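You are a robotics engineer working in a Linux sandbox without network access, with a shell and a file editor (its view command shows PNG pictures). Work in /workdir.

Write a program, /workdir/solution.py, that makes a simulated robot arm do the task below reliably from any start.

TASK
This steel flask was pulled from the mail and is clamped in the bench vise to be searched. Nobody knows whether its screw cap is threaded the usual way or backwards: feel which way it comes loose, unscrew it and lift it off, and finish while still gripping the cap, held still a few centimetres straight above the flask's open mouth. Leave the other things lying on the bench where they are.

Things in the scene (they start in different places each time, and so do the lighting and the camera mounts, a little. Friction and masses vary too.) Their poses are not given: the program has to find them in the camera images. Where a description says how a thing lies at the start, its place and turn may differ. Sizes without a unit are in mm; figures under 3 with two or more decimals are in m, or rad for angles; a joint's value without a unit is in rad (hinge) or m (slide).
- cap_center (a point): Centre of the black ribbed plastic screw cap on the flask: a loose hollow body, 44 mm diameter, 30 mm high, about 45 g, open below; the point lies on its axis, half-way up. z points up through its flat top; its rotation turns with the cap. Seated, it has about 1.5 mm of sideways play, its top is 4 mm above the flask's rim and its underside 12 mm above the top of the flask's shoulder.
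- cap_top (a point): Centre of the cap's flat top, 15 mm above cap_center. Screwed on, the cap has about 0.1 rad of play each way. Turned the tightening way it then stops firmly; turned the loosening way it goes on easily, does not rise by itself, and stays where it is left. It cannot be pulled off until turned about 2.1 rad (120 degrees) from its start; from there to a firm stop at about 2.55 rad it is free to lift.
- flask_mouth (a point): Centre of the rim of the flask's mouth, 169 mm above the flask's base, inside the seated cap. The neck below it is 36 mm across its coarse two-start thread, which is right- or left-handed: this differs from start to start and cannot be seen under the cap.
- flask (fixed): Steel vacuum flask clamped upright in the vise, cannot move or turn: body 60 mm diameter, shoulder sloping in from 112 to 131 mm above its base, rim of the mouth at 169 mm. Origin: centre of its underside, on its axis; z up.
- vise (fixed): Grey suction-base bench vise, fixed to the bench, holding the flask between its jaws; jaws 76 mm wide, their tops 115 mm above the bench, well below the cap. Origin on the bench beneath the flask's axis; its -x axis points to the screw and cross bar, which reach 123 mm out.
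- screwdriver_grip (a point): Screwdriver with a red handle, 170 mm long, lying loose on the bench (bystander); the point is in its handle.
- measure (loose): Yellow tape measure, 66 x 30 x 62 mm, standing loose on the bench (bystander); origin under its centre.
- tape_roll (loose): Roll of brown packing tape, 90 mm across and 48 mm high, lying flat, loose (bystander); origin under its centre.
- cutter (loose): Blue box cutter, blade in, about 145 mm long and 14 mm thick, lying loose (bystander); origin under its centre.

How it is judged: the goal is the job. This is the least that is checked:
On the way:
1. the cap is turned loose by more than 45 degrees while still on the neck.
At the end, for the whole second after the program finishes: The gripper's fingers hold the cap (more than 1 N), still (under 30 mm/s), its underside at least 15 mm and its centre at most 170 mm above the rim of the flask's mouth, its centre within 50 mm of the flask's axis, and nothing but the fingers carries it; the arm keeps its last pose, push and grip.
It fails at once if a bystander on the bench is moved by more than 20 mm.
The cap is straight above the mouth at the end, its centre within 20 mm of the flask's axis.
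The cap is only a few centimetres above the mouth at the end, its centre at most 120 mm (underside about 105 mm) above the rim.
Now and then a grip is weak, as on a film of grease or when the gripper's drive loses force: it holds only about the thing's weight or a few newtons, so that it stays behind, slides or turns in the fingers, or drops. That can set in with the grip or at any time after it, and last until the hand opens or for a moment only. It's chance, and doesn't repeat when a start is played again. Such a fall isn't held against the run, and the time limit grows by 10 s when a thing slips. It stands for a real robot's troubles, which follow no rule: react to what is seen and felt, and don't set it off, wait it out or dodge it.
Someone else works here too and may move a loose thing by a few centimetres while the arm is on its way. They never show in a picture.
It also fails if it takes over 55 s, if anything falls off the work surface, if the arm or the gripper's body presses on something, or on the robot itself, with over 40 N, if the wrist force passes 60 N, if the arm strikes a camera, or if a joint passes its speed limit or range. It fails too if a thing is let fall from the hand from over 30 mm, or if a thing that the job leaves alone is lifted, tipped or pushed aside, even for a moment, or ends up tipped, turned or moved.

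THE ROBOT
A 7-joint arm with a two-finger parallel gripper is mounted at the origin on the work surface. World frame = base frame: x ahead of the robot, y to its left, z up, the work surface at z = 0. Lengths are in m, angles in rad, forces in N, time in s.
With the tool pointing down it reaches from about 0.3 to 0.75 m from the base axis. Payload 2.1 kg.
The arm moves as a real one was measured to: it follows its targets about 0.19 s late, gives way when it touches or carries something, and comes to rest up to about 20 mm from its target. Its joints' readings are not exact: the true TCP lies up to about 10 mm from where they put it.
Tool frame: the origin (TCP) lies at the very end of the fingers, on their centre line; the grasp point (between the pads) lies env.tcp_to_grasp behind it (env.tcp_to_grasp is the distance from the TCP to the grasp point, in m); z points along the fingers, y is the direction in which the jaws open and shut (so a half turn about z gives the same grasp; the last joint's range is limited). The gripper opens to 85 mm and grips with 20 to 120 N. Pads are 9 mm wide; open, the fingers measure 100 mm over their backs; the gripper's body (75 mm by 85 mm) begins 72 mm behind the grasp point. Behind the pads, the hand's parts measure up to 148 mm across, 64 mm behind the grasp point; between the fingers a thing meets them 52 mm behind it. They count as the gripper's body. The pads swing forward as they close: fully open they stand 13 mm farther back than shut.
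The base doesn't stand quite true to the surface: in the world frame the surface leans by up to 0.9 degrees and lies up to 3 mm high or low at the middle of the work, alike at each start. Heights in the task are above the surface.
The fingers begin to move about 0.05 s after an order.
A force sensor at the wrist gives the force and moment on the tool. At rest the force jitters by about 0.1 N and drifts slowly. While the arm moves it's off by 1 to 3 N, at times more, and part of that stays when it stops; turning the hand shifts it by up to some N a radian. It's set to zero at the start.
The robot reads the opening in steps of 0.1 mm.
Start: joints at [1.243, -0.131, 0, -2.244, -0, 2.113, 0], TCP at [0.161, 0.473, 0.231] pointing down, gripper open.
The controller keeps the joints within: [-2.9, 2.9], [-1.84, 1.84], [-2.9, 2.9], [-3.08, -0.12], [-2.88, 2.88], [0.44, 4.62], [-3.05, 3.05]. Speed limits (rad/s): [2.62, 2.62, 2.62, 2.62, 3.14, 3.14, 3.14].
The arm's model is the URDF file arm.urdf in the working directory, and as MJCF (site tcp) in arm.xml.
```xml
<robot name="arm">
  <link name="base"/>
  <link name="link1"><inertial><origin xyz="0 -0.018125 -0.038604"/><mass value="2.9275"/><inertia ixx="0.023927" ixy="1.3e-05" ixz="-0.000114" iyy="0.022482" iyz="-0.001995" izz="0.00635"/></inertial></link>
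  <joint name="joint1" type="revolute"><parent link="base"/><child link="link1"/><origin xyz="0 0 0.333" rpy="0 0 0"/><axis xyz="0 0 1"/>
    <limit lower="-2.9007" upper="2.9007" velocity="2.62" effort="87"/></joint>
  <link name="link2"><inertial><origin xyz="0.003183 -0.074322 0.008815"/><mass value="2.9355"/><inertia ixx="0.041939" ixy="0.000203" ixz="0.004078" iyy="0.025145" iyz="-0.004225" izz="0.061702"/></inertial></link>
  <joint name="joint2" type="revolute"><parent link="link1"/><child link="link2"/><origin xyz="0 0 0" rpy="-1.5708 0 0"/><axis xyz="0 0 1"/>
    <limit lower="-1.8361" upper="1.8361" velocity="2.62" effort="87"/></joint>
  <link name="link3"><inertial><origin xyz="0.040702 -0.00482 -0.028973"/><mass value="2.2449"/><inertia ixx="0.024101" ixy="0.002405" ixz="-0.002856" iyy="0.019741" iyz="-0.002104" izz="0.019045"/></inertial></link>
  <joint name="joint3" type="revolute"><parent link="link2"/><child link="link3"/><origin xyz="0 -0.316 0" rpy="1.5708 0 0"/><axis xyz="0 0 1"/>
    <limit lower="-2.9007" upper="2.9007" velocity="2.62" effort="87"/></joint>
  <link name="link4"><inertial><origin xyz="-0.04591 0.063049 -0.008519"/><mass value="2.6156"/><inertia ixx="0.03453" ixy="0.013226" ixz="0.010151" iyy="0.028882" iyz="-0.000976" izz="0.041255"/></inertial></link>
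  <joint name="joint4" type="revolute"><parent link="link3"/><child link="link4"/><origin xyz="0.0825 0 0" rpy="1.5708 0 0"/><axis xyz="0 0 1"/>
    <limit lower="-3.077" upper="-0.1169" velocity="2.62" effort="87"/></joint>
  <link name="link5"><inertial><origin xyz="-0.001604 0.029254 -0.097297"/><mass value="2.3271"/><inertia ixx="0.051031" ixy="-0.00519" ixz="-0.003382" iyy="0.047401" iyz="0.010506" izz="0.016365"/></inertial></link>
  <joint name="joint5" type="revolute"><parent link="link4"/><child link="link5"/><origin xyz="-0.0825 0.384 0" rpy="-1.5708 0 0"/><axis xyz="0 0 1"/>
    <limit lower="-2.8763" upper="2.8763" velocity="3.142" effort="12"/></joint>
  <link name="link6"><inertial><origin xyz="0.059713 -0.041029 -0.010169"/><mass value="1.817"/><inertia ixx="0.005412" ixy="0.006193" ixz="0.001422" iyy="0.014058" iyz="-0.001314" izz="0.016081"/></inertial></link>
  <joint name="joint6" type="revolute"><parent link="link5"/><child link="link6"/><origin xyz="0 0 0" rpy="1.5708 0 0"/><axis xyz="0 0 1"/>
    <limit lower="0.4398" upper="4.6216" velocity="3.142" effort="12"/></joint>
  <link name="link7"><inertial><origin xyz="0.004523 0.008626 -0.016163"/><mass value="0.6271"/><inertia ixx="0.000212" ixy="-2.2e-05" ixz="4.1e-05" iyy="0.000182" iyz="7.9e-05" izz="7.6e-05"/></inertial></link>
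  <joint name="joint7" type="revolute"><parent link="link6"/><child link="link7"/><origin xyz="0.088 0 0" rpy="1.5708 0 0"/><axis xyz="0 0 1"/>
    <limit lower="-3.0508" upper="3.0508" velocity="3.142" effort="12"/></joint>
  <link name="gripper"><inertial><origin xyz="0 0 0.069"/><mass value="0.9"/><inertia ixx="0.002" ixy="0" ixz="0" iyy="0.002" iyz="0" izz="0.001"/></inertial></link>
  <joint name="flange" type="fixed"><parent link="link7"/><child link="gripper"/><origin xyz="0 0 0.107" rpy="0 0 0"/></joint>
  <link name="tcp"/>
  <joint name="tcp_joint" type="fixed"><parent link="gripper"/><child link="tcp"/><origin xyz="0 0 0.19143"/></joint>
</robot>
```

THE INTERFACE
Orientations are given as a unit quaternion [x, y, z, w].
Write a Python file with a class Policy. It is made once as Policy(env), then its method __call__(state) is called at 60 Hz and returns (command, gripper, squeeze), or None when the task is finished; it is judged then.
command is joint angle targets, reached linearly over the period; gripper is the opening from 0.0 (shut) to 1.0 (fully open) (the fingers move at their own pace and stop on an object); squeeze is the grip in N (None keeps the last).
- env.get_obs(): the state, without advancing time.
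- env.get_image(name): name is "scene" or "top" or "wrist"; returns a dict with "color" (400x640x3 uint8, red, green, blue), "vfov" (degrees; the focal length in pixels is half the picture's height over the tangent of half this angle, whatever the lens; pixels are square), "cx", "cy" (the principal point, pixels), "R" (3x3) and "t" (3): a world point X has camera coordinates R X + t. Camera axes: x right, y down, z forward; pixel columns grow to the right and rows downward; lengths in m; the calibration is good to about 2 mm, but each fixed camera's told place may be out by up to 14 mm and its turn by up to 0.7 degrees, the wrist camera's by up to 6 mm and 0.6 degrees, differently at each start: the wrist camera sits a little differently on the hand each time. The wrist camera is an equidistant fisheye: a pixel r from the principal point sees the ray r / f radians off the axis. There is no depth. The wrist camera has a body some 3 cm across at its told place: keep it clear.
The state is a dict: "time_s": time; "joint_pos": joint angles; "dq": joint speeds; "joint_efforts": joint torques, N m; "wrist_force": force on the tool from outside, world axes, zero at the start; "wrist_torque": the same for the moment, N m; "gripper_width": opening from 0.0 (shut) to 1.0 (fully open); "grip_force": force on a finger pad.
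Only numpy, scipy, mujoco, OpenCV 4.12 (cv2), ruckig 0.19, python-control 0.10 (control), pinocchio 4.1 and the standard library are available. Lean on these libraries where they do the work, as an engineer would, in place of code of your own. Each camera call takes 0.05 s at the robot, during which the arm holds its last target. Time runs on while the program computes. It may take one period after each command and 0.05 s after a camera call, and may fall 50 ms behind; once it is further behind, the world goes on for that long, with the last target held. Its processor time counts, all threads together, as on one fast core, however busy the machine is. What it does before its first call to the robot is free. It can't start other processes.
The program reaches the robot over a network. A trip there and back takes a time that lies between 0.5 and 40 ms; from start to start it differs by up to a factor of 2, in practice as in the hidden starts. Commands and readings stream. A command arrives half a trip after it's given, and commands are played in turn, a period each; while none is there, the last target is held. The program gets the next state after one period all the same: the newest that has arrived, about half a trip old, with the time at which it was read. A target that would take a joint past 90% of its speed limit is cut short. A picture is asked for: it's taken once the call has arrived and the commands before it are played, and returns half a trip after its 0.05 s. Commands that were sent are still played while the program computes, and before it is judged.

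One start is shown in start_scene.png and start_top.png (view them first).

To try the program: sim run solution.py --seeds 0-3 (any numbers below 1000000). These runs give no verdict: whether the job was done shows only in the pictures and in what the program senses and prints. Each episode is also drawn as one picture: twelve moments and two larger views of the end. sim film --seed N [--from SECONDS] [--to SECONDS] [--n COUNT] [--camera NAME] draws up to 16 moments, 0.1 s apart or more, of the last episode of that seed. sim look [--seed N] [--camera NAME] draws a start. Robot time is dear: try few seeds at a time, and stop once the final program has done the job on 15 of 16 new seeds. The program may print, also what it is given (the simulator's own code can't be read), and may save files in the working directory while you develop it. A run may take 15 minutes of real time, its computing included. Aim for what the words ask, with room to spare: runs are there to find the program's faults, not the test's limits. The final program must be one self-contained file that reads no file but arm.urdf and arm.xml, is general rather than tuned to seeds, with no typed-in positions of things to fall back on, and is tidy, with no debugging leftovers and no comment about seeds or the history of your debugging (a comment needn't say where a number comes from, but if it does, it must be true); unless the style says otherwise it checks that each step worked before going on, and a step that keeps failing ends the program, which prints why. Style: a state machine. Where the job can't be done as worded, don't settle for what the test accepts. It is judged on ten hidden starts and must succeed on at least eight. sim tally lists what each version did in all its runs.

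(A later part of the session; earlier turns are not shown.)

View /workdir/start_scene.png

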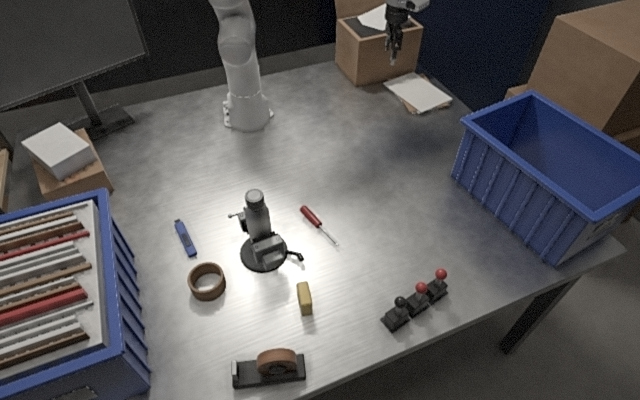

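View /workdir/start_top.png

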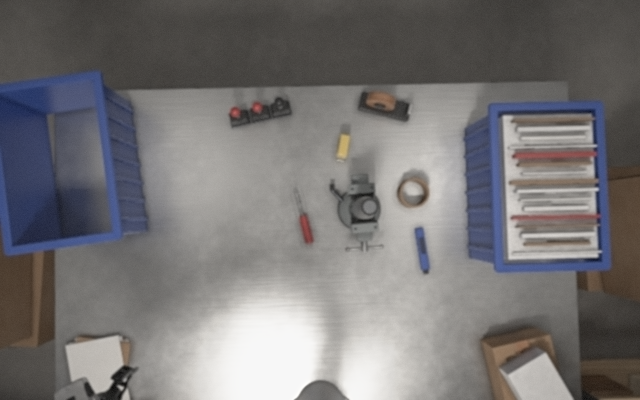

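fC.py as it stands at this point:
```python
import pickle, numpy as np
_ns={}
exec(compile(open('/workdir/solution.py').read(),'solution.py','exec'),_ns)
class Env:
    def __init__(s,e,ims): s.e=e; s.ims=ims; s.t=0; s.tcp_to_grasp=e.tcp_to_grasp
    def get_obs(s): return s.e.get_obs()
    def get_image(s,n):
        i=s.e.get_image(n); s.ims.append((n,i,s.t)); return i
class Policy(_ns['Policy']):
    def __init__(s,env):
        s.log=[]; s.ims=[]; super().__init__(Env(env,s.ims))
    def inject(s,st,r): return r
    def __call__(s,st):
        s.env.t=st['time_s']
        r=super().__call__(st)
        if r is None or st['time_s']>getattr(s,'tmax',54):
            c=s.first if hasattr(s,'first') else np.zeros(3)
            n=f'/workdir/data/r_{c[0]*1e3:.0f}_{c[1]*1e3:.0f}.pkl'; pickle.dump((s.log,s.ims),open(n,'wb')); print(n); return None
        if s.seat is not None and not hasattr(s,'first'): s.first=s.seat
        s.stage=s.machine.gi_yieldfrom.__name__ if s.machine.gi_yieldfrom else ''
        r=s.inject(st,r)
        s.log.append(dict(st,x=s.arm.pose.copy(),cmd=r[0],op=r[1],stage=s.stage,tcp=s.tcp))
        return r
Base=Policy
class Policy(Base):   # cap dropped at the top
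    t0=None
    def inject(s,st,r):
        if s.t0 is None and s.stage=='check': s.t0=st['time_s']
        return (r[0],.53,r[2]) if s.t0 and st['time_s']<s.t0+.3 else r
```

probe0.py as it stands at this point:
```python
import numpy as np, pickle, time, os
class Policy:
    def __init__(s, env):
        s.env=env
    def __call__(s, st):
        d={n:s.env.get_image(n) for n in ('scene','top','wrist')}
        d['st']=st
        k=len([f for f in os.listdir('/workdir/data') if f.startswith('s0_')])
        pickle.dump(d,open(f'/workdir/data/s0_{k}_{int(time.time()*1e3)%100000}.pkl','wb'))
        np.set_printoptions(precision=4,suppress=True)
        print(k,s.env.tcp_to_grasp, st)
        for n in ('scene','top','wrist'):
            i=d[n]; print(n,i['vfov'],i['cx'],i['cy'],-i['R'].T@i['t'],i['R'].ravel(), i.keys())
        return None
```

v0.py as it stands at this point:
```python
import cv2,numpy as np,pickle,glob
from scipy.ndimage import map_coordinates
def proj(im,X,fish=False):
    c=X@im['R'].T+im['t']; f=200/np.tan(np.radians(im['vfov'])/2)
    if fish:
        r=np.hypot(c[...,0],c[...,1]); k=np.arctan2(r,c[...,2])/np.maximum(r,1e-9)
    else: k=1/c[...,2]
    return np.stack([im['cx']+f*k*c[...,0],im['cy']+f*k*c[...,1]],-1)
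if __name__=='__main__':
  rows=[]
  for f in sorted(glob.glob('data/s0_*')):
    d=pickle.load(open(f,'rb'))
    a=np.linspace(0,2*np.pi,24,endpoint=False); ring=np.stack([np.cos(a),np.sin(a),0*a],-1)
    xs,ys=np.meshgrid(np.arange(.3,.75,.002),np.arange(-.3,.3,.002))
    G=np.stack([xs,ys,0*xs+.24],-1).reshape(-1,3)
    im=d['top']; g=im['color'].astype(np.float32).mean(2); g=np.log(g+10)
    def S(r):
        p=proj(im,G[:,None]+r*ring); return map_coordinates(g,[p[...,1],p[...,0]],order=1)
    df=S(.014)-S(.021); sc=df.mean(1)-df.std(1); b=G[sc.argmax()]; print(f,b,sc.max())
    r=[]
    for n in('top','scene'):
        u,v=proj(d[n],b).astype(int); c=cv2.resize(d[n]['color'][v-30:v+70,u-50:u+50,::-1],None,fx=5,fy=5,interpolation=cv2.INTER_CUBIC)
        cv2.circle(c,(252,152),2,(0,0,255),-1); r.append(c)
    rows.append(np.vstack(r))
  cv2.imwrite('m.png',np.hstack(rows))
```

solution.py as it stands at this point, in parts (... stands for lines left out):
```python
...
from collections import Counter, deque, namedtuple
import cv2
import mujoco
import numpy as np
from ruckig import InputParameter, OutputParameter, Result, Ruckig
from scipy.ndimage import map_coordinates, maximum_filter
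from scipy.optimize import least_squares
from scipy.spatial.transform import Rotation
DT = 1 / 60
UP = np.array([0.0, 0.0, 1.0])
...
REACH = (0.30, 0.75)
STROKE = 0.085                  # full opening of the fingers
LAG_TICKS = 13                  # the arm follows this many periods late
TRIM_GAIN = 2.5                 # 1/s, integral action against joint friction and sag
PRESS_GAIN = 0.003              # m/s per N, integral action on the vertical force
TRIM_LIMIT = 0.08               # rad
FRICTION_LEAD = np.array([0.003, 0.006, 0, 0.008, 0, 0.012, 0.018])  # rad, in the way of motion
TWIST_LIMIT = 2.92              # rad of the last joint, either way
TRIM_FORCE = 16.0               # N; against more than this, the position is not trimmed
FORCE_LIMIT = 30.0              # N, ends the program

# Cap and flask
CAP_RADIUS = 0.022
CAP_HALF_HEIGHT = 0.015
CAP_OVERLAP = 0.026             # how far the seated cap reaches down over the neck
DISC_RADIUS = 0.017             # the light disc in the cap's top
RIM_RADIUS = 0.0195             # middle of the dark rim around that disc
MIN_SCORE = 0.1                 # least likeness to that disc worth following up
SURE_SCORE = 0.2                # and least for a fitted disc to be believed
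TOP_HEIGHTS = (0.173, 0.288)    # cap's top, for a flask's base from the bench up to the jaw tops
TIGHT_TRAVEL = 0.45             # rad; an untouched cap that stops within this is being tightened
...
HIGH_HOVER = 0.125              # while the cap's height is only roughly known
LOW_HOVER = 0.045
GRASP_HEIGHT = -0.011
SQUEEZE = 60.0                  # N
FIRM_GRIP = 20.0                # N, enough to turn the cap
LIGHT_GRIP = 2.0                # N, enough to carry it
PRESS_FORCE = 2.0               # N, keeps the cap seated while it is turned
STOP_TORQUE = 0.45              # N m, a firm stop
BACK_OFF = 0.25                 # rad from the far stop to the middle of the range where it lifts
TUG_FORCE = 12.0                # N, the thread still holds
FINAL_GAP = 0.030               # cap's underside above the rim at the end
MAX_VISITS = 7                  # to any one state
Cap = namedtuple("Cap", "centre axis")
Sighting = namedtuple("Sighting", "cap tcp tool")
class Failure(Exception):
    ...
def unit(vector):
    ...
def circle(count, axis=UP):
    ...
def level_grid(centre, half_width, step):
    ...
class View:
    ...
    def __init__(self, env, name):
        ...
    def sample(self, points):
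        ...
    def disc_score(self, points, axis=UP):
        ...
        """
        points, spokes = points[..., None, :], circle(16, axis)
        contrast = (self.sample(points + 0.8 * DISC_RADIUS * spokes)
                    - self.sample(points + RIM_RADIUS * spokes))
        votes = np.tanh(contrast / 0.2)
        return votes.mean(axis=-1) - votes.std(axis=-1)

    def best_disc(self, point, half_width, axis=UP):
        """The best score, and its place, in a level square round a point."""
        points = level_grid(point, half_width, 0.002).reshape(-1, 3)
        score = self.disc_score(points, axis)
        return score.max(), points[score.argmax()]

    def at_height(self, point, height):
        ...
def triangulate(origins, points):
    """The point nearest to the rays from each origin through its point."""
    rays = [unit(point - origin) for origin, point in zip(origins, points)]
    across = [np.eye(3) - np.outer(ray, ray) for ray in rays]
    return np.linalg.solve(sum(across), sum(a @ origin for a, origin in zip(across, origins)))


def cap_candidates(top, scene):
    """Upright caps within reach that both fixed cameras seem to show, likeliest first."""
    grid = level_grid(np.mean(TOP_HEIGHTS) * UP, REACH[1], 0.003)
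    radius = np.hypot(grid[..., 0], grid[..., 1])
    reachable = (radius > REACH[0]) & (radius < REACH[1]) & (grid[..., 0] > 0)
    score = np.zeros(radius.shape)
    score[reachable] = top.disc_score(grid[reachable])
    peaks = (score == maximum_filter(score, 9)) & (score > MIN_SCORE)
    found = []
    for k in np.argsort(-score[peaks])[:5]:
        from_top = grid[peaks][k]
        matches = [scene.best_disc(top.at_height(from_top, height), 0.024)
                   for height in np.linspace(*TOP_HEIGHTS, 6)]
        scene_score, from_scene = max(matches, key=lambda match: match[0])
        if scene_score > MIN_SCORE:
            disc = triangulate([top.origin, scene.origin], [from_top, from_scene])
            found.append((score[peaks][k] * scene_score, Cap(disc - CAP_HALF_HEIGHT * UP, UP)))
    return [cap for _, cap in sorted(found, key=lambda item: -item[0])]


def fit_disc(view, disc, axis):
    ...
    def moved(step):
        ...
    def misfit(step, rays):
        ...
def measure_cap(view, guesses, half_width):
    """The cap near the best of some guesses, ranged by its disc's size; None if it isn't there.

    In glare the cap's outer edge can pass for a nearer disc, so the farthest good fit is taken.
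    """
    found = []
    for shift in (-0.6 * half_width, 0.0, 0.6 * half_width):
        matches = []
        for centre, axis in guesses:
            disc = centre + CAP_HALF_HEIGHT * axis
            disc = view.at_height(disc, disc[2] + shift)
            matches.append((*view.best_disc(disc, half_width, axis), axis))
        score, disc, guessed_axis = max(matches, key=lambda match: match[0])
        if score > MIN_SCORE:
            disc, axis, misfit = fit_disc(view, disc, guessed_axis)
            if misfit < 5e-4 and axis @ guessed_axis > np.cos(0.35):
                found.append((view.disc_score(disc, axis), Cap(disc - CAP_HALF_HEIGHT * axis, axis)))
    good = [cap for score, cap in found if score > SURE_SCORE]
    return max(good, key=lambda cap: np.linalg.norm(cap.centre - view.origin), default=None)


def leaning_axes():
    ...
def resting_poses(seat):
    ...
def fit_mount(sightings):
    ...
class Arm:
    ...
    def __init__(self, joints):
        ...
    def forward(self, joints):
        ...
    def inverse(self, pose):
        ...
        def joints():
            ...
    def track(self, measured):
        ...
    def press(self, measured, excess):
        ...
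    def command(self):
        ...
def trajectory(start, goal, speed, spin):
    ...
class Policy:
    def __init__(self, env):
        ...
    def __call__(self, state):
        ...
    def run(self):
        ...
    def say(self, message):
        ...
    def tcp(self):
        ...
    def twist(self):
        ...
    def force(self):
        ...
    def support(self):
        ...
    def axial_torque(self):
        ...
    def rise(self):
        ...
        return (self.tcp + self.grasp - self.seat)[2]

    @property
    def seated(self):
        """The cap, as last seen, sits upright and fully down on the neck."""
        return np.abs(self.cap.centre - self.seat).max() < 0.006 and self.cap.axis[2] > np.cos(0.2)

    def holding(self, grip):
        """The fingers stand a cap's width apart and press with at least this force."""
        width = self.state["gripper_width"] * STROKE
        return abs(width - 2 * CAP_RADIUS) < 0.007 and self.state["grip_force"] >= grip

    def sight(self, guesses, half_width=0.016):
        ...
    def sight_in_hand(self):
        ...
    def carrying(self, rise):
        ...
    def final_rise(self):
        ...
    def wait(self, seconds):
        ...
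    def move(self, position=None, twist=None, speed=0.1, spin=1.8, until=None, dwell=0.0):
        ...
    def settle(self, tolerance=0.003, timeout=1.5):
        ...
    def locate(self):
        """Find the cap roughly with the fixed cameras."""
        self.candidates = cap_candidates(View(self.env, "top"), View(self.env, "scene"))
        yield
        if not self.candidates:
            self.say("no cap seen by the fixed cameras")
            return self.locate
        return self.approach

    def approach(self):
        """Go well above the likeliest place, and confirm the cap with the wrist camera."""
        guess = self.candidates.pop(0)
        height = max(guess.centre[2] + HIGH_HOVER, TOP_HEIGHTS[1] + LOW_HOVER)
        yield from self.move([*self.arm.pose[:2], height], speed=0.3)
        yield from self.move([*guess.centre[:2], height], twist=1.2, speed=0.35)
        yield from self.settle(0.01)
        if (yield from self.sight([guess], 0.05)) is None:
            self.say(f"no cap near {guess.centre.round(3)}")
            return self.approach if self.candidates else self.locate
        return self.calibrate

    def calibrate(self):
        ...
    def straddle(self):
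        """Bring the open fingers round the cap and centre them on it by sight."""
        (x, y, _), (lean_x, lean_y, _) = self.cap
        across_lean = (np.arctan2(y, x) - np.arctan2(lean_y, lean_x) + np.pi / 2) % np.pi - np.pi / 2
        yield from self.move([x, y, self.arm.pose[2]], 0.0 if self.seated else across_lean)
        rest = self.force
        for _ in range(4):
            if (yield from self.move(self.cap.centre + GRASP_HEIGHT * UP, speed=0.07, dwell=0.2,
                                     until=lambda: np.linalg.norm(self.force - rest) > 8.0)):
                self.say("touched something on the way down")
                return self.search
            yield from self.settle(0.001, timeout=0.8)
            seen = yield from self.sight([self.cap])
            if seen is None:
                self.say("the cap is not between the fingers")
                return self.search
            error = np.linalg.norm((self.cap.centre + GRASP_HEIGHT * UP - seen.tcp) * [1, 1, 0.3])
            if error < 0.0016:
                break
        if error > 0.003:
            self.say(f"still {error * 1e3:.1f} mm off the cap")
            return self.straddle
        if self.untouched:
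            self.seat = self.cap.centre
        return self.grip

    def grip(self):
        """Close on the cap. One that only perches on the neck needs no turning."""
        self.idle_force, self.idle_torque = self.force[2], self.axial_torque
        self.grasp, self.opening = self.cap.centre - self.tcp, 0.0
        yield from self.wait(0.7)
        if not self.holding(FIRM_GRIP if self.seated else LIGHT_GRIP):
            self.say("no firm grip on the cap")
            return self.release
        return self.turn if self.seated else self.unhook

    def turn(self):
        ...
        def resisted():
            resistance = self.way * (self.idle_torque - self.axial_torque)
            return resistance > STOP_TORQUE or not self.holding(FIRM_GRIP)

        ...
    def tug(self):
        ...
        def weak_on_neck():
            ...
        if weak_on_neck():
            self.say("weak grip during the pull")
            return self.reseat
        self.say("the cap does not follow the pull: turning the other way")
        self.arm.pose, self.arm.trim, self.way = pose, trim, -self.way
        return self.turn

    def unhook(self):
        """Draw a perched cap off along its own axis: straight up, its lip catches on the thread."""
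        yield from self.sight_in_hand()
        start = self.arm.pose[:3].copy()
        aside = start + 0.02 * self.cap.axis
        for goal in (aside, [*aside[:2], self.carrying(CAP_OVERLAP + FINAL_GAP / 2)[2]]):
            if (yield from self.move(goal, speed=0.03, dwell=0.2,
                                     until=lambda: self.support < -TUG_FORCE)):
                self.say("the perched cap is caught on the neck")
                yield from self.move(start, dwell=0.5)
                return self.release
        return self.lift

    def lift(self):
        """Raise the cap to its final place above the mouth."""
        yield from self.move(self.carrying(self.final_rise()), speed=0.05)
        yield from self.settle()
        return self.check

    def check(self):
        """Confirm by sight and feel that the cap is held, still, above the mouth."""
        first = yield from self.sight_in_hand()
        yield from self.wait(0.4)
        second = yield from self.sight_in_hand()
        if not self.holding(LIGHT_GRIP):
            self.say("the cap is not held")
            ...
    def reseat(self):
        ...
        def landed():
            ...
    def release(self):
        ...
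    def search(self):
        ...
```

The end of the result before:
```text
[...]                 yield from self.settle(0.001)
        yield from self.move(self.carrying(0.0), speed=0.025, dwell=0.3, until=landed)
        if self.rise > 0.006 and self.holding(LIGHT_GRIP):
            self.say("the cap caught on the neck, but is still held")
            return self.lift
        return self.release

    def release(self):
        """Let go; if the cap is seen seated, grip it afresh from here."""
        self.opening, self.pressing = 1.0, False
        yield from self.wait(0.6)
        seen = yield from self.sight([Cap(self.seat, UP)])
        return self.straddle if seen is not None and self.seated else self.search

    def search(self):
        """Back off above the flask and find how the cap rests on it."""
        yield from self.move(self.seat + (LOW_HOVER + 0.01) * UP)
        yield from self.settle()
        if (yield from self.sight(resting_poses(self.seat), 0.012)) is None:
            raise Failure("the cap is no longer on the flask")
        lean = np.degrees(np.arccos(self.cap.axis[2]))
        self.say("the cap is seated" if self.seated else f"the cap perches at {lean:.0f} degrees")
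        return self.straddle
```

```bash
cd /workdir; python - <<'E'
s=open('solution.py').read()
def rep(a,b):
    global s
    assert s.count(a)==1,a
    s=s.replace(a,b)
a=s.index("    def unhook(self)"); b=s.index("    def lift(self)")
s=s[:a]+'''    def unhook(self):
        """Draw a perched cap off along its own axis; while the thread holds it, loosen it more."""
        yield from self.sight_in_hand()
        pose, trim = self.arm.pose.copy(), self.arm.trim.copy()
        aside = pose[:3] + 0.02 * self.cap.axis
        for goal in (aside, [*aside[:2], self.carrying(CAP_OVERLAP + FINAL_GAP / 2)[2]]):
            if (yield from self.move(goal, speed=0.03, dwell=0.2,
                                     until=lambda: self.support < -TUG_FORCE)):
                break
        else:
            return self.lift
        self.say("the perched cap is caught on the thread")
        self.arm.pose, self.arm.trim = pose, trim
        start = self.twist
        yield from self.move(twist=np.clip(start + self.way * 0.35, -TWIST_LIMIT, TWIST_LIMIT),
                             spin=0.7, dwell=0.3, until=self.stop_felt)
        axis = Rotation.from_rotvec((start - self.twist) * UP).apply(self.cap.axis)
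        self.cap = self.cap._replace(axis=axis)
        return self.unhook

'''+s[b:]
rep('''            resistance = self.way * (self.idle_torque - self.axial_torque)
            return resistance > STOP_TORQUE or not self.holding(FIRM_GRIP)
''','''            return self.stop_felt() or not self.holding(FIRM_GRIP)
''')
rep('''    def holding(self, grip):''','''    def stop_felt(self):
        """The cap firmly resists being turned the present way."""
        return self.way * (self.idle_torque - self.axial_torque) > STOP_TORQUE

    def holding(self, grip):''')
rep('''                found.append((view.disc_score(disc, axis), Cap(disc - CAP_HALF_HEIGHT * axis, axis)))
    good = [cap for score, cap in found if score > SURE_SCORE]
''','''                found.append((disc, axis))
    good = [Cap(disc - CAP_HALF_HEIGHT * axis, axis) for disc, axis in found
            if view.disc_score(disc, axis) > SURE_SCORE]
''')
rep('''        across_lean = (np.arctan2(y, x) - np.arctan2(lean_y, lean_x) + np.pi / 2) % np.pi - np.pi / 2
''','''        bearing = np.arctan2(y, x) - np.arctan2(lean_y, lean_x)
        across_lean = (bearing + np.pi / 2) % np.pi - np.pi / 2
''')
rep('"""Close on the cap. One that only perches on the neck needs no turning."""','"""Close the fingers on the cap and feel that they hold it."""')
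open('solution.py','w').write(s)
E
mv data/r_* old/; sim run fC.py --seeds 11-12
```

```text
seed 11: ran (34.52 s, 0.38 s of it while the program computed)
  peaks (forces smoothed over 0.04 s; joint_speed as a share of its limit): {'wrist_N': 12.05, 'joint_speed': 0.58}
  printed:
      8.9 s  cap at [0.4353 0.0341 0.2199], wrist camera off by [-6.4  2.5] mm
     12.4 s  no firm grip on the cap
     19.5 s  firm stop after 2.57 rad anticlockwise
     23.4 s  the cap is not held
     25.1 s  the cap perches at 45 degrees
     33.2 s  done: cap held 30 mm above the rim, 1.1 mm off the axis
    /workdir/data/r_435_34.pkl
seed 12: ran (34.86 s, 0.33 s of it while the program computed)
  peaks (forces smoothed over 0.04 s; joint_speed as a share of its limit): {'wrist_N': 5.53, 'joint_speed': 0.58}
  printed:
      8.7 s  cap at [0.5339 0.1177 0.2255], wrist camera off by [-0.4 -1.2] mm
     14.7 s  firm stop after 0.12 rad anticlockwise
     18.9 s  firm stop after 2.72 rad clockwise
     22.9 s  the cap is not held
     29.8 s  firm stop after 0.22 rad clockwise
     33.6 s  done: cap held 32 mm above the rim, 1.3 mm off the axis
    /workdir/data/r_534_118.pkl
seed 11 drawn, picture: /workdir/pics/film_42_11.png
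seed 12 drawn, picture: /workdir/pics/film_42_12.png
2 run
```

```bash
cd /workdir; mv data/r_* old/; sim run fC.py --seeds 11-12
```

```text
seed 11: ran (33.57 s, 0.35 s of it while the program computed)
  peaks (forces smoothed over 0.04 s; joint_speed as a share of its limit): {'wrist_N': 6.23, 'joint_speed': 0.58}
  printed:
      8.9 s  cap at [0.4353 0.0339 0.2199], wrist camera off by [-6.4  2.5] mm
     17.2 s  firm stop after 2.58 rad anticlockwise
     21.1 s  the cap is not held
     22.6 s  the cap perches at 19 degrees
     32.3 s  done: cap held 32 mm above the rim, 1.1 mm off the axis
    /workdir/data/r_435_34.pkl
seed 12: ran (34.75 s, 0.28 s of it while the program computed)
  peaks (forces smoothed over 0.04 s; joint_speed as a share of its limit): {'wrist_N': 5.27, 'joint_speed': 0.58}
  printed:
      8.7 s  cap at [0.5344 0.1175 0.2254], wrist camera off by [-0.2 -1. ] mm
     14.3 s  firm stop after 0.12 rad anticlockwise
     18.6 s  firm stop after 2.72 rad clockwise
     22.5 s  the cap is not held
     29.7 s  firm stop after 0.48 rad clockwise
     33.5 s  done: cap held 31 mm above the rim, 0.5 mm off the axis
    /workdir/data/r_534_118.pkl
seed 11 drawn, picture: /workdir/pics/film_44_11.png
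seed 12 drawn, picture: /workdir/pics/film_44_12.png
2 run
```

```bash
cd /workdir; python - <<'E'
import pickle,numpy as np,solution as S
L,ims=pickle.load(open('old/perch.pkl','rb'))
st=dict([l for l in L if l['stage']=='unhook'][0]); im=[i for n,i,t in ims if t>42.5][0]
class Env:
    def get_obs(s): return st
    def get_image(s,n): return im
p=S.Policy(Env()); p.seat=p.tcp+[0,0,.011]; p.grasp=np.array([0,0,.011]); p.cap=S.Cap(p.seat,S.unit([-.33,-.48,.81])); p.idle_force=p.idle_torque=0; p.opening=0
g=p.unhook(); p.machine=g; z0=p.tcp[2]; a0=p.twist
while True:
    r=p(st)
    if r is None: break
    st=dict(st,joint_pos=p.arm.history[-1],wrist_force=np.array([0,0,-15. if p.tcp[2]>z0+.005 else 0]))
print(p.twist-a0,p.cap.axis,p.tcp[2]-z0)
E
sim run solution.py --seeds 100-107
```

```text
 42.6 s  the perched cap is caught on the thread
-0.35 [-0.14934257 -0.56301146  0.8128437 ] -1.2977119379087299e-12
seed 100: ran (24.1 s, 0.35 s of it while the program computed)
  peaks (forces smoothed over 0.04 s; joint_speed as a share of its limit): {'wrist_N': 4.86, 'joint_speed': 0.57}
  printed:
      9.8 s  cap at [ 0.6768 -0.0851  0.2201], wrist camera off by [-5.3 -0.5] mm
     18.9 s  firm stop after 2.56 rad anticlockwise
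     22.8 s  done: cap held 30 mm above the rim, 0.3 mm off the axis
seed 101: ran (24.26 s, 0.36 s of it while the program computed)
  peaks (forces smoothed over 0.04 s; joint_speed as a share of its limit): {'wrist_N': 5.63, 'joint_speed': 0.58}
  printed:
      9.1 s  cap at [ 0.6087 -0.0489  0.2225], wrist camera off by [-4.2  0.7] mm
     14.8 s  firm stop after 0.13 rad anticlockwise
     19.0 s  firm stop after 2.72 rad clockwise
     22.9 s  done: cap held 31 mm above the rim, 0.7 mm off the axis
seed 102: ran (22.24 s, 0.29 s of it while the program computed)
  peaks (forces smoothed over 0.04 s; joint_speed as a share of its limit): {'wrist_N': 5.14, 'joint_speed': 0.58}
  printed:
      9.2 s  cap at [0.5235 0.0157 0.2146], wrist camera off by [ 0.3 -0.4] mm
     13.0 s  firm stop after 0.13 rad anticlockwise
     17.2 s  firm stop after 2.72 rad clockwise
     20.9 s  done: cap held 31 mm above the rim, 1.3 mm off the axis
seed 103: ran (28.14 s, 0.62 s of it while the program computed)
  peaks (forces smoothed over 0.04 s; joint_speed as a share of its limit): {'wrist_N': 5.21, 'joint_speed': 0.68}
  printed:
      5.3 s  no cap near [ 0.237 -0.448  0.25 ]
     13.9 s  cap at [ 0.4756 -0.1748  0.2201], wrist camera off by [-4.3  2.5] mm
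     23.0 s  firm stop after 2.62 rad anticlockwise
     26.8 s  done: cap held 32 mm above the rim, 0.9 mm off the axis
seed 104: ran (22.17 s, 0.28 s of it while the program computed)
  peaks (forces smoothed over 0.04 s; joint_speed as a share of its limit): {'wrist_N': 4.64, 'joint_speed': 0.58}
  printed:
      8.8 s  cap at [0.5883 0.0552 0.2232], wrist camera off by [-4.5 -1.8] mm
     17.1 s  firm stop after 2.62 rad anticlockwise
     20.9 s  done: cap held 29 mm above the rim, 1.3 mm off the axis
seed 105: ran (27.92 s, 0.27 s of it while the program computed)
  peaks (forces smoothed over 0.04 s; joint_speed as a share of its limit): {'wrist_N': 7.99, 'joint_speed': 0.58}
  printed:
      9.2 s  cap at [0.5776 0.1304 0.222 ], wrist camera off by [-0.4  4.9] mm
     13.5 s  firm stop after 0.12 rad anticlockwise
     14.8 s  weak grip: 0.71 rad turned without feeling a stop
     23.0 s  firm stop after 2.01 rad clockwise
     26.6 s  done: cap held 30 mm above the rim, 0.5 mm off the axis
seed 106: ran (23.17 s, 0.19 s of it while the program computed)
  peaks (forces smoothed over 0.04 s; joint_speed as a share of its limit): {'wrist_N': 4.87, 'joint_speed': 0.57}
  printed:
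      9.9 s  cap at [ 0.7062 -0.0461  0.2216], wrist camera off by [-1.3  0.1] mm
     17.8 s  firm stop after 2.58 rad anticlockwise
     21.9 s  done: cap held 29 mm above the rim, 1.3 mm off the axis
seed 107: ran (21.48 s, 0.28 s of it while the program computed)
  peaks (forces smoothed over 0.04 s; joint_speed as a share of its limit): {'wrist_N': 5.16, 'joint_speed': 0.57}
  printed:
      9.0 s  cap at [ 0.5771 -0.0148  0.2192], wrist camera off by [-0.9  1.1] mm
     12.2 s  firm stop after 0.14 rad anticlockwise
     16.4 s  firm stop after 2.71 rad clockwise
     20.2 s  done: cap held 32 mm above the rim, 1.2 mm off the axis
seed 100 drawn, picture: /workdir/pics/film_52_100.png
seed 101 drawn, picture: /workdir/pics/film_52_101.png
seed 102 drawn, picture: /workdir/pics/film_52_102.png
seed 103 drawn, picture: /workdir/pics/film_52_103.png
seed 104 drawn, picture: /workdir/pics/film_52_104.png
seed 105 drawn, picture: /workdir/pics/film_52_105.png
seed 106 drawn, picture: /workdir/pics/film_52_106.png
seed 107 drawn, picture: /workdir/pics/film_52_107.png
8 run
```

```bash
cd /workdir; sim run probe0.py --seeds 103 >/dev/null; f=$(ls -t data/s0_* | head -1); cp $f old/s103.pkl; cat > c.py <<'E'
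import glob,pickle,numpy as np,cv2,sys
from v0 import proj
src=open('solution.py').read().replace("found.append((score[peaks][k] * scene_score,","DBG.append((round(float(score[peaks][k]),2),round(float(scene_score),2),from_top,from_scene,disc)); found.append((score[peaks][k] * scene_score,")
S={'DBG':[]}; exec(src,S)
class E:
    def __init__(s,i): s.i=i
    def get_image(s,n): return s.i
d=pickle.load(open('old/s103.pkl','rb'))
S['cap_candidates'](S['View'](E(d['top']),'top'),S['View'](E(d['scene']),'scene')); rows=[]
for a,b,p,q,x in S['DBG']:
    print(a,b,x.round(3)); r=[]
    for n,P in(('top',p),('scene',q)):
        u,v=proj(d[n],P).round().astype(int); I=cv2.copyMakeBorder(d[n]['color'],40,40,40,40,0)
        r.append(cv2.resize(I[v:v+80,u:u+80,::-1],None,fx=5,fy=5,interpolation=cv2.INTER_CUBIC))
    rows.append(np.vstack(r))
cv2.imwrite('m.png',np.hstack(rows))
E
python c.py
```

View /workdir/m.png

View /workdir/pics/film_52_103.png

```text
0.33 0.2 [ 0.241 -0.44   0.273]
```

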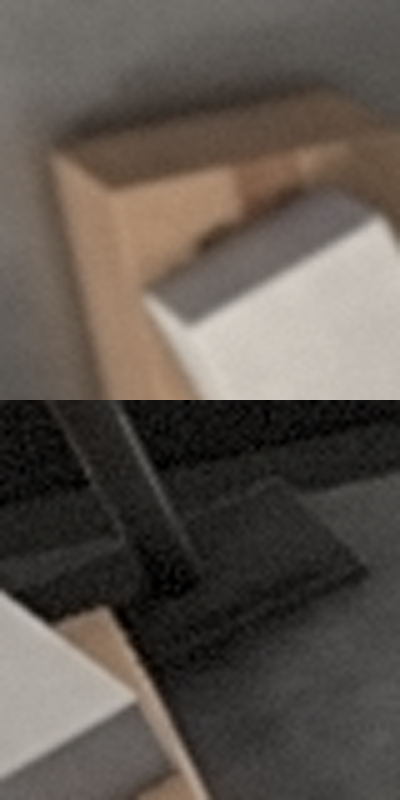

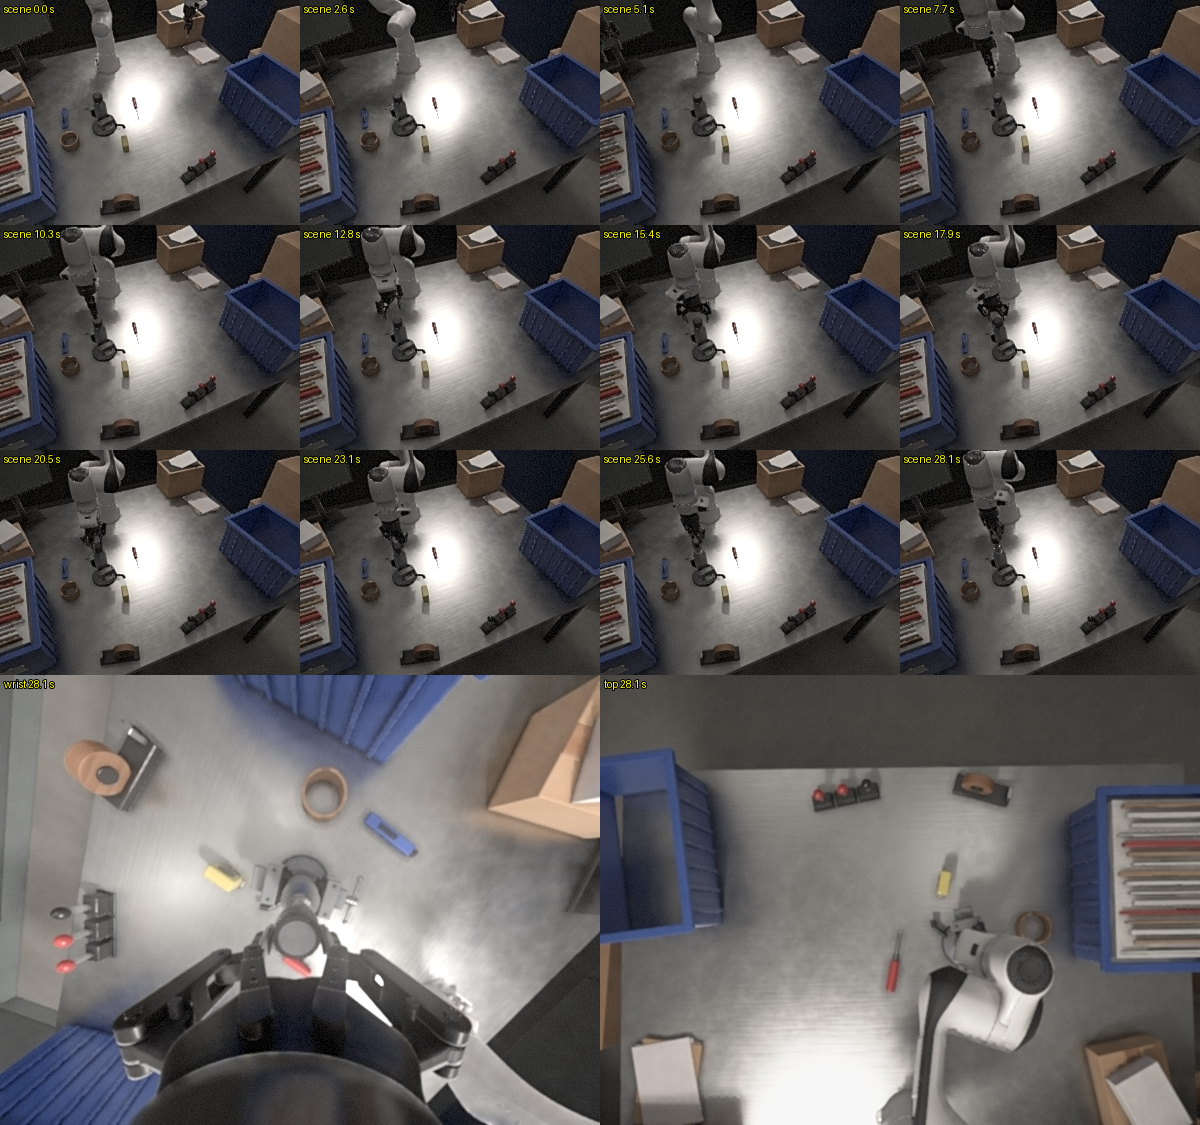

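```bash
cd /workdir; cat >> c.py <<'E'
T,C=S['View'](E(d['top']),'top'),S['View'](E(d['scene']),'scene'); x=np.array([.476,-.17,.235]); r=[]
for n,V in(('top',T),('scene',C)):
    for z in (.21,.2305,.25): print(n,z,V.best_disc(np.r_[x[:2],z],.04))
    u,v=proj(d[n],x).round().astype(int); r.append(cv2.resize(d[n]['color'][v-35:v+35,u-35:u+35,::-1],None,fx=10,fy=10,interpolation=cv2.INTER_CUBIC))
cv2.imwrite('m.png',np.hstack(r))
E
python c.py
```

View /workdir/m.png

```text
0.33 0.2 [ 0.241 -0.44   0.273]
top 0.21 (np.float32(0.586329), array([ 0.476, -0.15 ,  0.21 ]))
top 0.2305 (np.float32(0.5160584), array([ 0.478 , -0.146 ,  0.2305]))
top 0.25 (np.float32(0.41409576), array([ 0.48 , -0.144,  0.25 ]))
scene 0.21 (np.float32(0.55227363), array([ 0.456, -0.178,  0.21 ]))
scene 0.2305 (np.float32(0.54265654), array([ 0.478 , -0.18  ,  0.2305]))
scene 0.25 (np.float32(0.5056808), array([ 0.498, -0.182,  0.25 ]))
```

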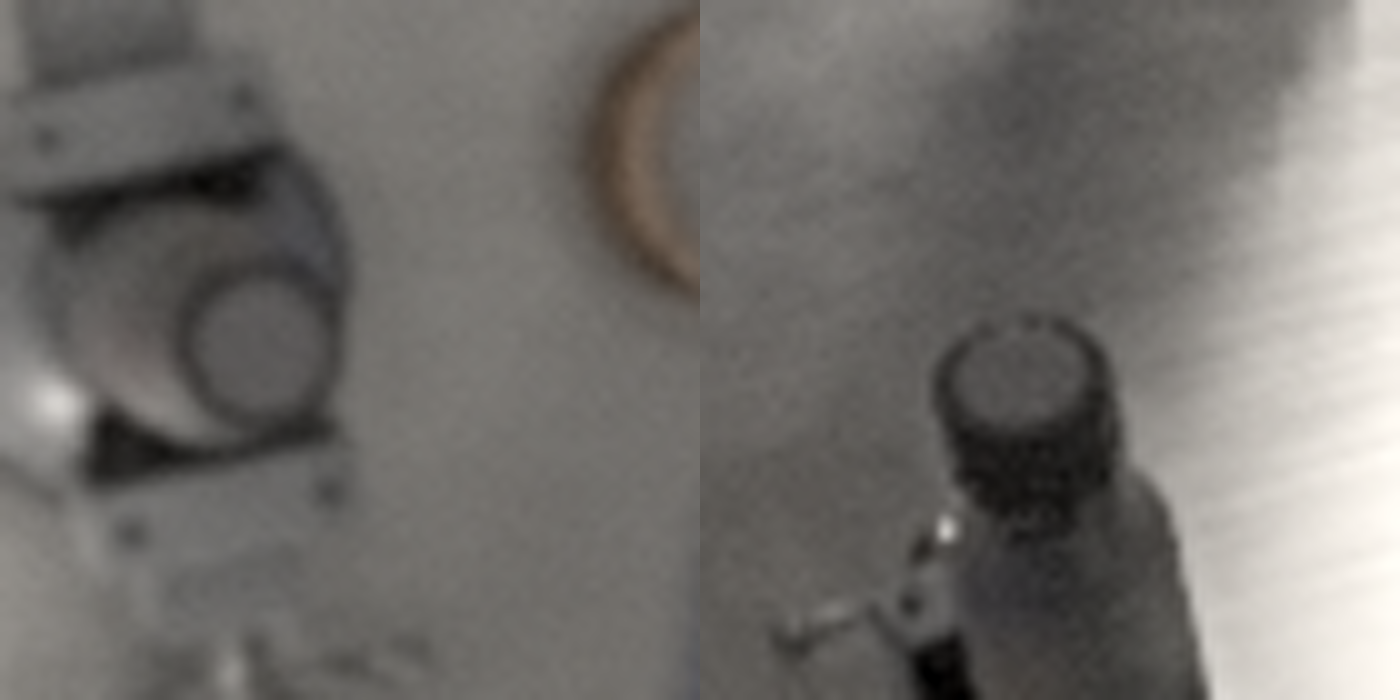

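```bash
cd /workdir; sed -i 's|f./workdir/data/s0_{k}_{int(time.time()\*1e3)%100000}.pkl.|f"/workdir/data/s0_{d[\x27top\x27][\x27t\x27][0]:.5f}.pkl"|' probe0.py; sim run probe0.py --seeds 200-223 | tail -1; python - <<'E'
s=open('solution.py').read()
def rep(a,b):
    global s
    assert s.count(a)==1,a
    s=s.replace(a,b)
rep('''        from_top = grid[peaks][k]
        matches = [scene.best_disc(top.at_height(from_top, height), 0.024)
                   for height in np.linspace(*TOP_HEIGHTS, 6)]
''','''        top_score, from_top = top.best_disc(grid[peaks][k], 0.002, step=0.0005)
        matches = [scene.best_disc(top.at_height(from_top, height), CAMERA_MISMATCH)
                   for height in np.linspace(*TOP_HEIGHTS, 3)]
''')
rep("score[peaks][k] * scene_score","top_score * scene_score")
rep("def best_disc(self, point, half_width, axis=UP):","def best_disc(self, point, half_width, axis=UP, step=0.002):")
rep("level_grid(point, half_width, 0.002)","level_grid(point, half_width, step)")
rep("TWIST_LIMIT =","CAMERA_MISMATCH = 0.055         # how far the two fixed cameras may disagree about a point\nTWIST_LIMIT =")
rep("self.sight([guess], 0.05)","self.sight([guess], 0.06)")
open('solution.py','w').write(s)
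E
cat > c.py <<'E'
import glob,pickle,numpy as np,cv2,sys,time
from v0 import proj
src=open('solution.py').read().replace("found.append((top_score * scene_score,","DBG.append((round(float(top_score),2),round(float(scene_score),2),from_top,from_scene,disc)); found.append((top_score * scene_score,")
S={'DBG':[]}; exec(src,S)
class E:
    def __init__(s,i): s.i=i
    def get_image(s,n): return s.i
D=[pickle.load(open(f,'rb')) for f in sorted(glob.glob('data/s0_*'))]
for f in glob.glob('old/r_*'):
    _,ims=pickle.load(open(f,'rb')); D.append(dict(top=ims[0][1],scene=ims[1][1]))
seen=set(); rows=[]
for d in D:
    k=round(d['top']['t'][0],5)
    if k in seen: continue
    seen.add(k); S['DBG'].clear(); t0=time.time()
    S['cap_candidates'](S['View'](E(d['top']),'top'),S['View'](E(d['scene']),'scene'))
    C=sorted(S['DBG'],key=lambda c:-c[0]*c[1]); print(C[0][4].round(3),[c[:2] for c in C[:3]],'%.2f s'%(time.time()-t0)); r=[]
    for n,P in(('top',C[0][2]),('scene',C[0][3])):
        u,v=proj(d[n],P).round().astype(int); I=cv2.copyMakeBorder(d[n]['color'],25,25,25,25,0)
        r.append(cv2.resize(I[v:v+50,u:u+50,::-1],None,fx=2.5,fy=2.5,interpolation=cv2.INTER_CUBIC))
    rows.append(np.vstack(r))
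rows+=[rows[0]*0]*(-len(rows)%14)
cv2.imwrite('m.png',np.vstack([np.hstack(rows[i:i+14]) for i in range(0,len(rows),14)]))
E
python c.py
```

View /workdir/m.png

```text
24 run
[ 0.646 -0.016  0.203] [(0.67, 0.9), (0.4, 0.4), (0.24, 0.39)] 0.36 s
[0.609 0.054 0.237] [(0.9, 0.84), (0.3, 0.47), (0.58, 0.16)] 0.29 s
[0.586 0.037 0.249] [(0.87, 0.92), (0.21, 0.17), (0.2, 0.13)] 0.29 s
[ 0.544 -0.023  0.226] [(0.87, 0.88), (0.55, 0.88), (0.41, 0.35)] 0.31 s
[0.602 0.106 0.236] [(0.86, 0.91), (0.25, 0.88), (0.21, 0.25)] 0.30 s
[ 0.522 -0.003  0.233] [(0.87, 0.89), (0.39, 0.23), (0.32, 0.23)] 0.29 s
[0.613 0.027 0.25 ] [(0.92, 0.89), (0.35, 0.88), (0.32, 0.89)] 0.29 s
[ 0.658 -0.06   0.224] [(0.9, 0.45), (0.25, 0.45), (0.31, 0.27)] 0.28 s
[ 0.654 -0.107  0.225] [(0.93, 0.92), (0.51, 0.89), (0.31, 0.92)] 0.30 s
[0.624 0.026 0.227] [(0.93, 0.86), (0.22, 0.86), (0.29, 0.18)] 0.29 s
[ 0.495 -0.129  0.207] [(0.73, 0.93), (0.38, 0.47), (0.37, 0.46)] 0.29 s
[ 0.555 -0.054  0.235] [(0.76, 0.86), (0.25, 0.27), (0.18, 0.33)] 0.29 s
[0.58  0.078 0.232] [(0.91, 0.88), (0.28, 0.33), (0.22, 0.32)] 0.29 s
[0.597 0.062 0.236] [(0.86, 0.84), (0.24, 0.86), (0.32, 0.44)] 0.29 s
[ 0.506 -0.028  0.219] [(0.82, 0.79), (0.35, 0.27)] 0.29 s
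[0.54  0.015 0.264] [(0.55, 0.73), (0.17, 0.25), (0.16, 0.25)] 0.29 s
[ 0.604 -0.016  0.228] [(0.85, 0.83), (0.34, 0.82), (0.48, 0.42)] 0.29 s
[ 0.596 -0.03   0.233] [(0.76, 0.72), (0.21, 0.4), (0.2, 0.38)] 0.29 s
[ 0.569 -0.059  0.248] [(0.85, 0.84), (0.35, 0.83), (0.34, 0.85)] 0.30 s
[0.598 0.079 0.233] [(0.89, 0.91), (0.37, 0.53), (0.3, 0.22)] 0.30 s
[ 0.575 -0.053  0.227] [(0.73, 0.86), (0.2, 0.3), (0.18, 0.18)] 0.30 s
[ 0.558 -0.106  0.208] [(0.81, 0.5), (0.5, 0.48), (0.45, 0.27)] 0.30 s
[ 0.648 -0.09   0.246] [(0.85, 0.92), (0.25, 0.91), (0.19, 0.36)] 0.29 s
[ 0.605 -0.081  0.235] [(0.67, 0.88), (0.24, 0.88), (0.29, 0.16)] 0.30 s
[ 0.544 -0.054  0.247] [(0.88, 0.88), (0.47, 0.89), (0.4, 0.12)] 0.29 s
[0.549 0.14  0.21 ] [(0.89, 0.63), (0.36, 0.6), (0.35, 0.53)] 0.30 s
[ 0.515 -0.08   0.231] [(0.9, 0.89), (0.49, 0.27), (0.34, 0.27)] 0.29 s
[ 0.579 -0.066  0.26 ] [(0.83, 0.8), (0.37, 0.32), (0.37, 0.31)] 0.29 s
[ 0.474 -0.164  0.22 ] [(0.56, 0.5), (0.44, 0.49), (0.32, 0.49)] 0.29 s
[ 0.506 -0.144  0.251] [(0.9, 0.88), (0.35, 0.14), (0.35, 0.12)] 0.28 s
[0.553 0.031 0.234] [(0.86, 0.86), (0.48, 0.87), (0.41, 0.21)] 0.28 s
[0.417 0.035 0.23 ] [(0.78, 0.93), (0.37, 0.93), (0.47, 0.22)] 0.28 s
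[0.53  0.131 0.214] [(0.67, 0.75), (0.25, 0.39), (0.2, 0.4)] 0.29 s
[0.549 0.155 0.237] [(0.84, 0.76), (0.38, 0.76), (0.37, 0.14)] 0.29 s
[0.571 0.109 0.246] [(0.92, 0.8), (0.38, 0.2), (0.26, 0.22)] 0.28 s
[0.598 0.004 0.243] [(0.85, 0.64), (0.32, 0.66), (0.36, 0.22)] 0.33 s
[ 0.609 -0.078  0.232] [(0.86, 0.7), (0.34, 0.42), (0.28, 0.5)] 0.27 s
[0.608 0.101 0.242] [(0.73, 0.78), (0.23, 0.78), (0.21, 0.39)] 0.28 s
[0.57  0.067 0.229] [(0.77, 0.5), (0.28, 0.43), (0.28, 0.43)] 0.28 s
[0.509 0.124 0.216] [(0.84, 0.91), (0.41, 0.88), (0.36, 0.92)] 0.28 s
```

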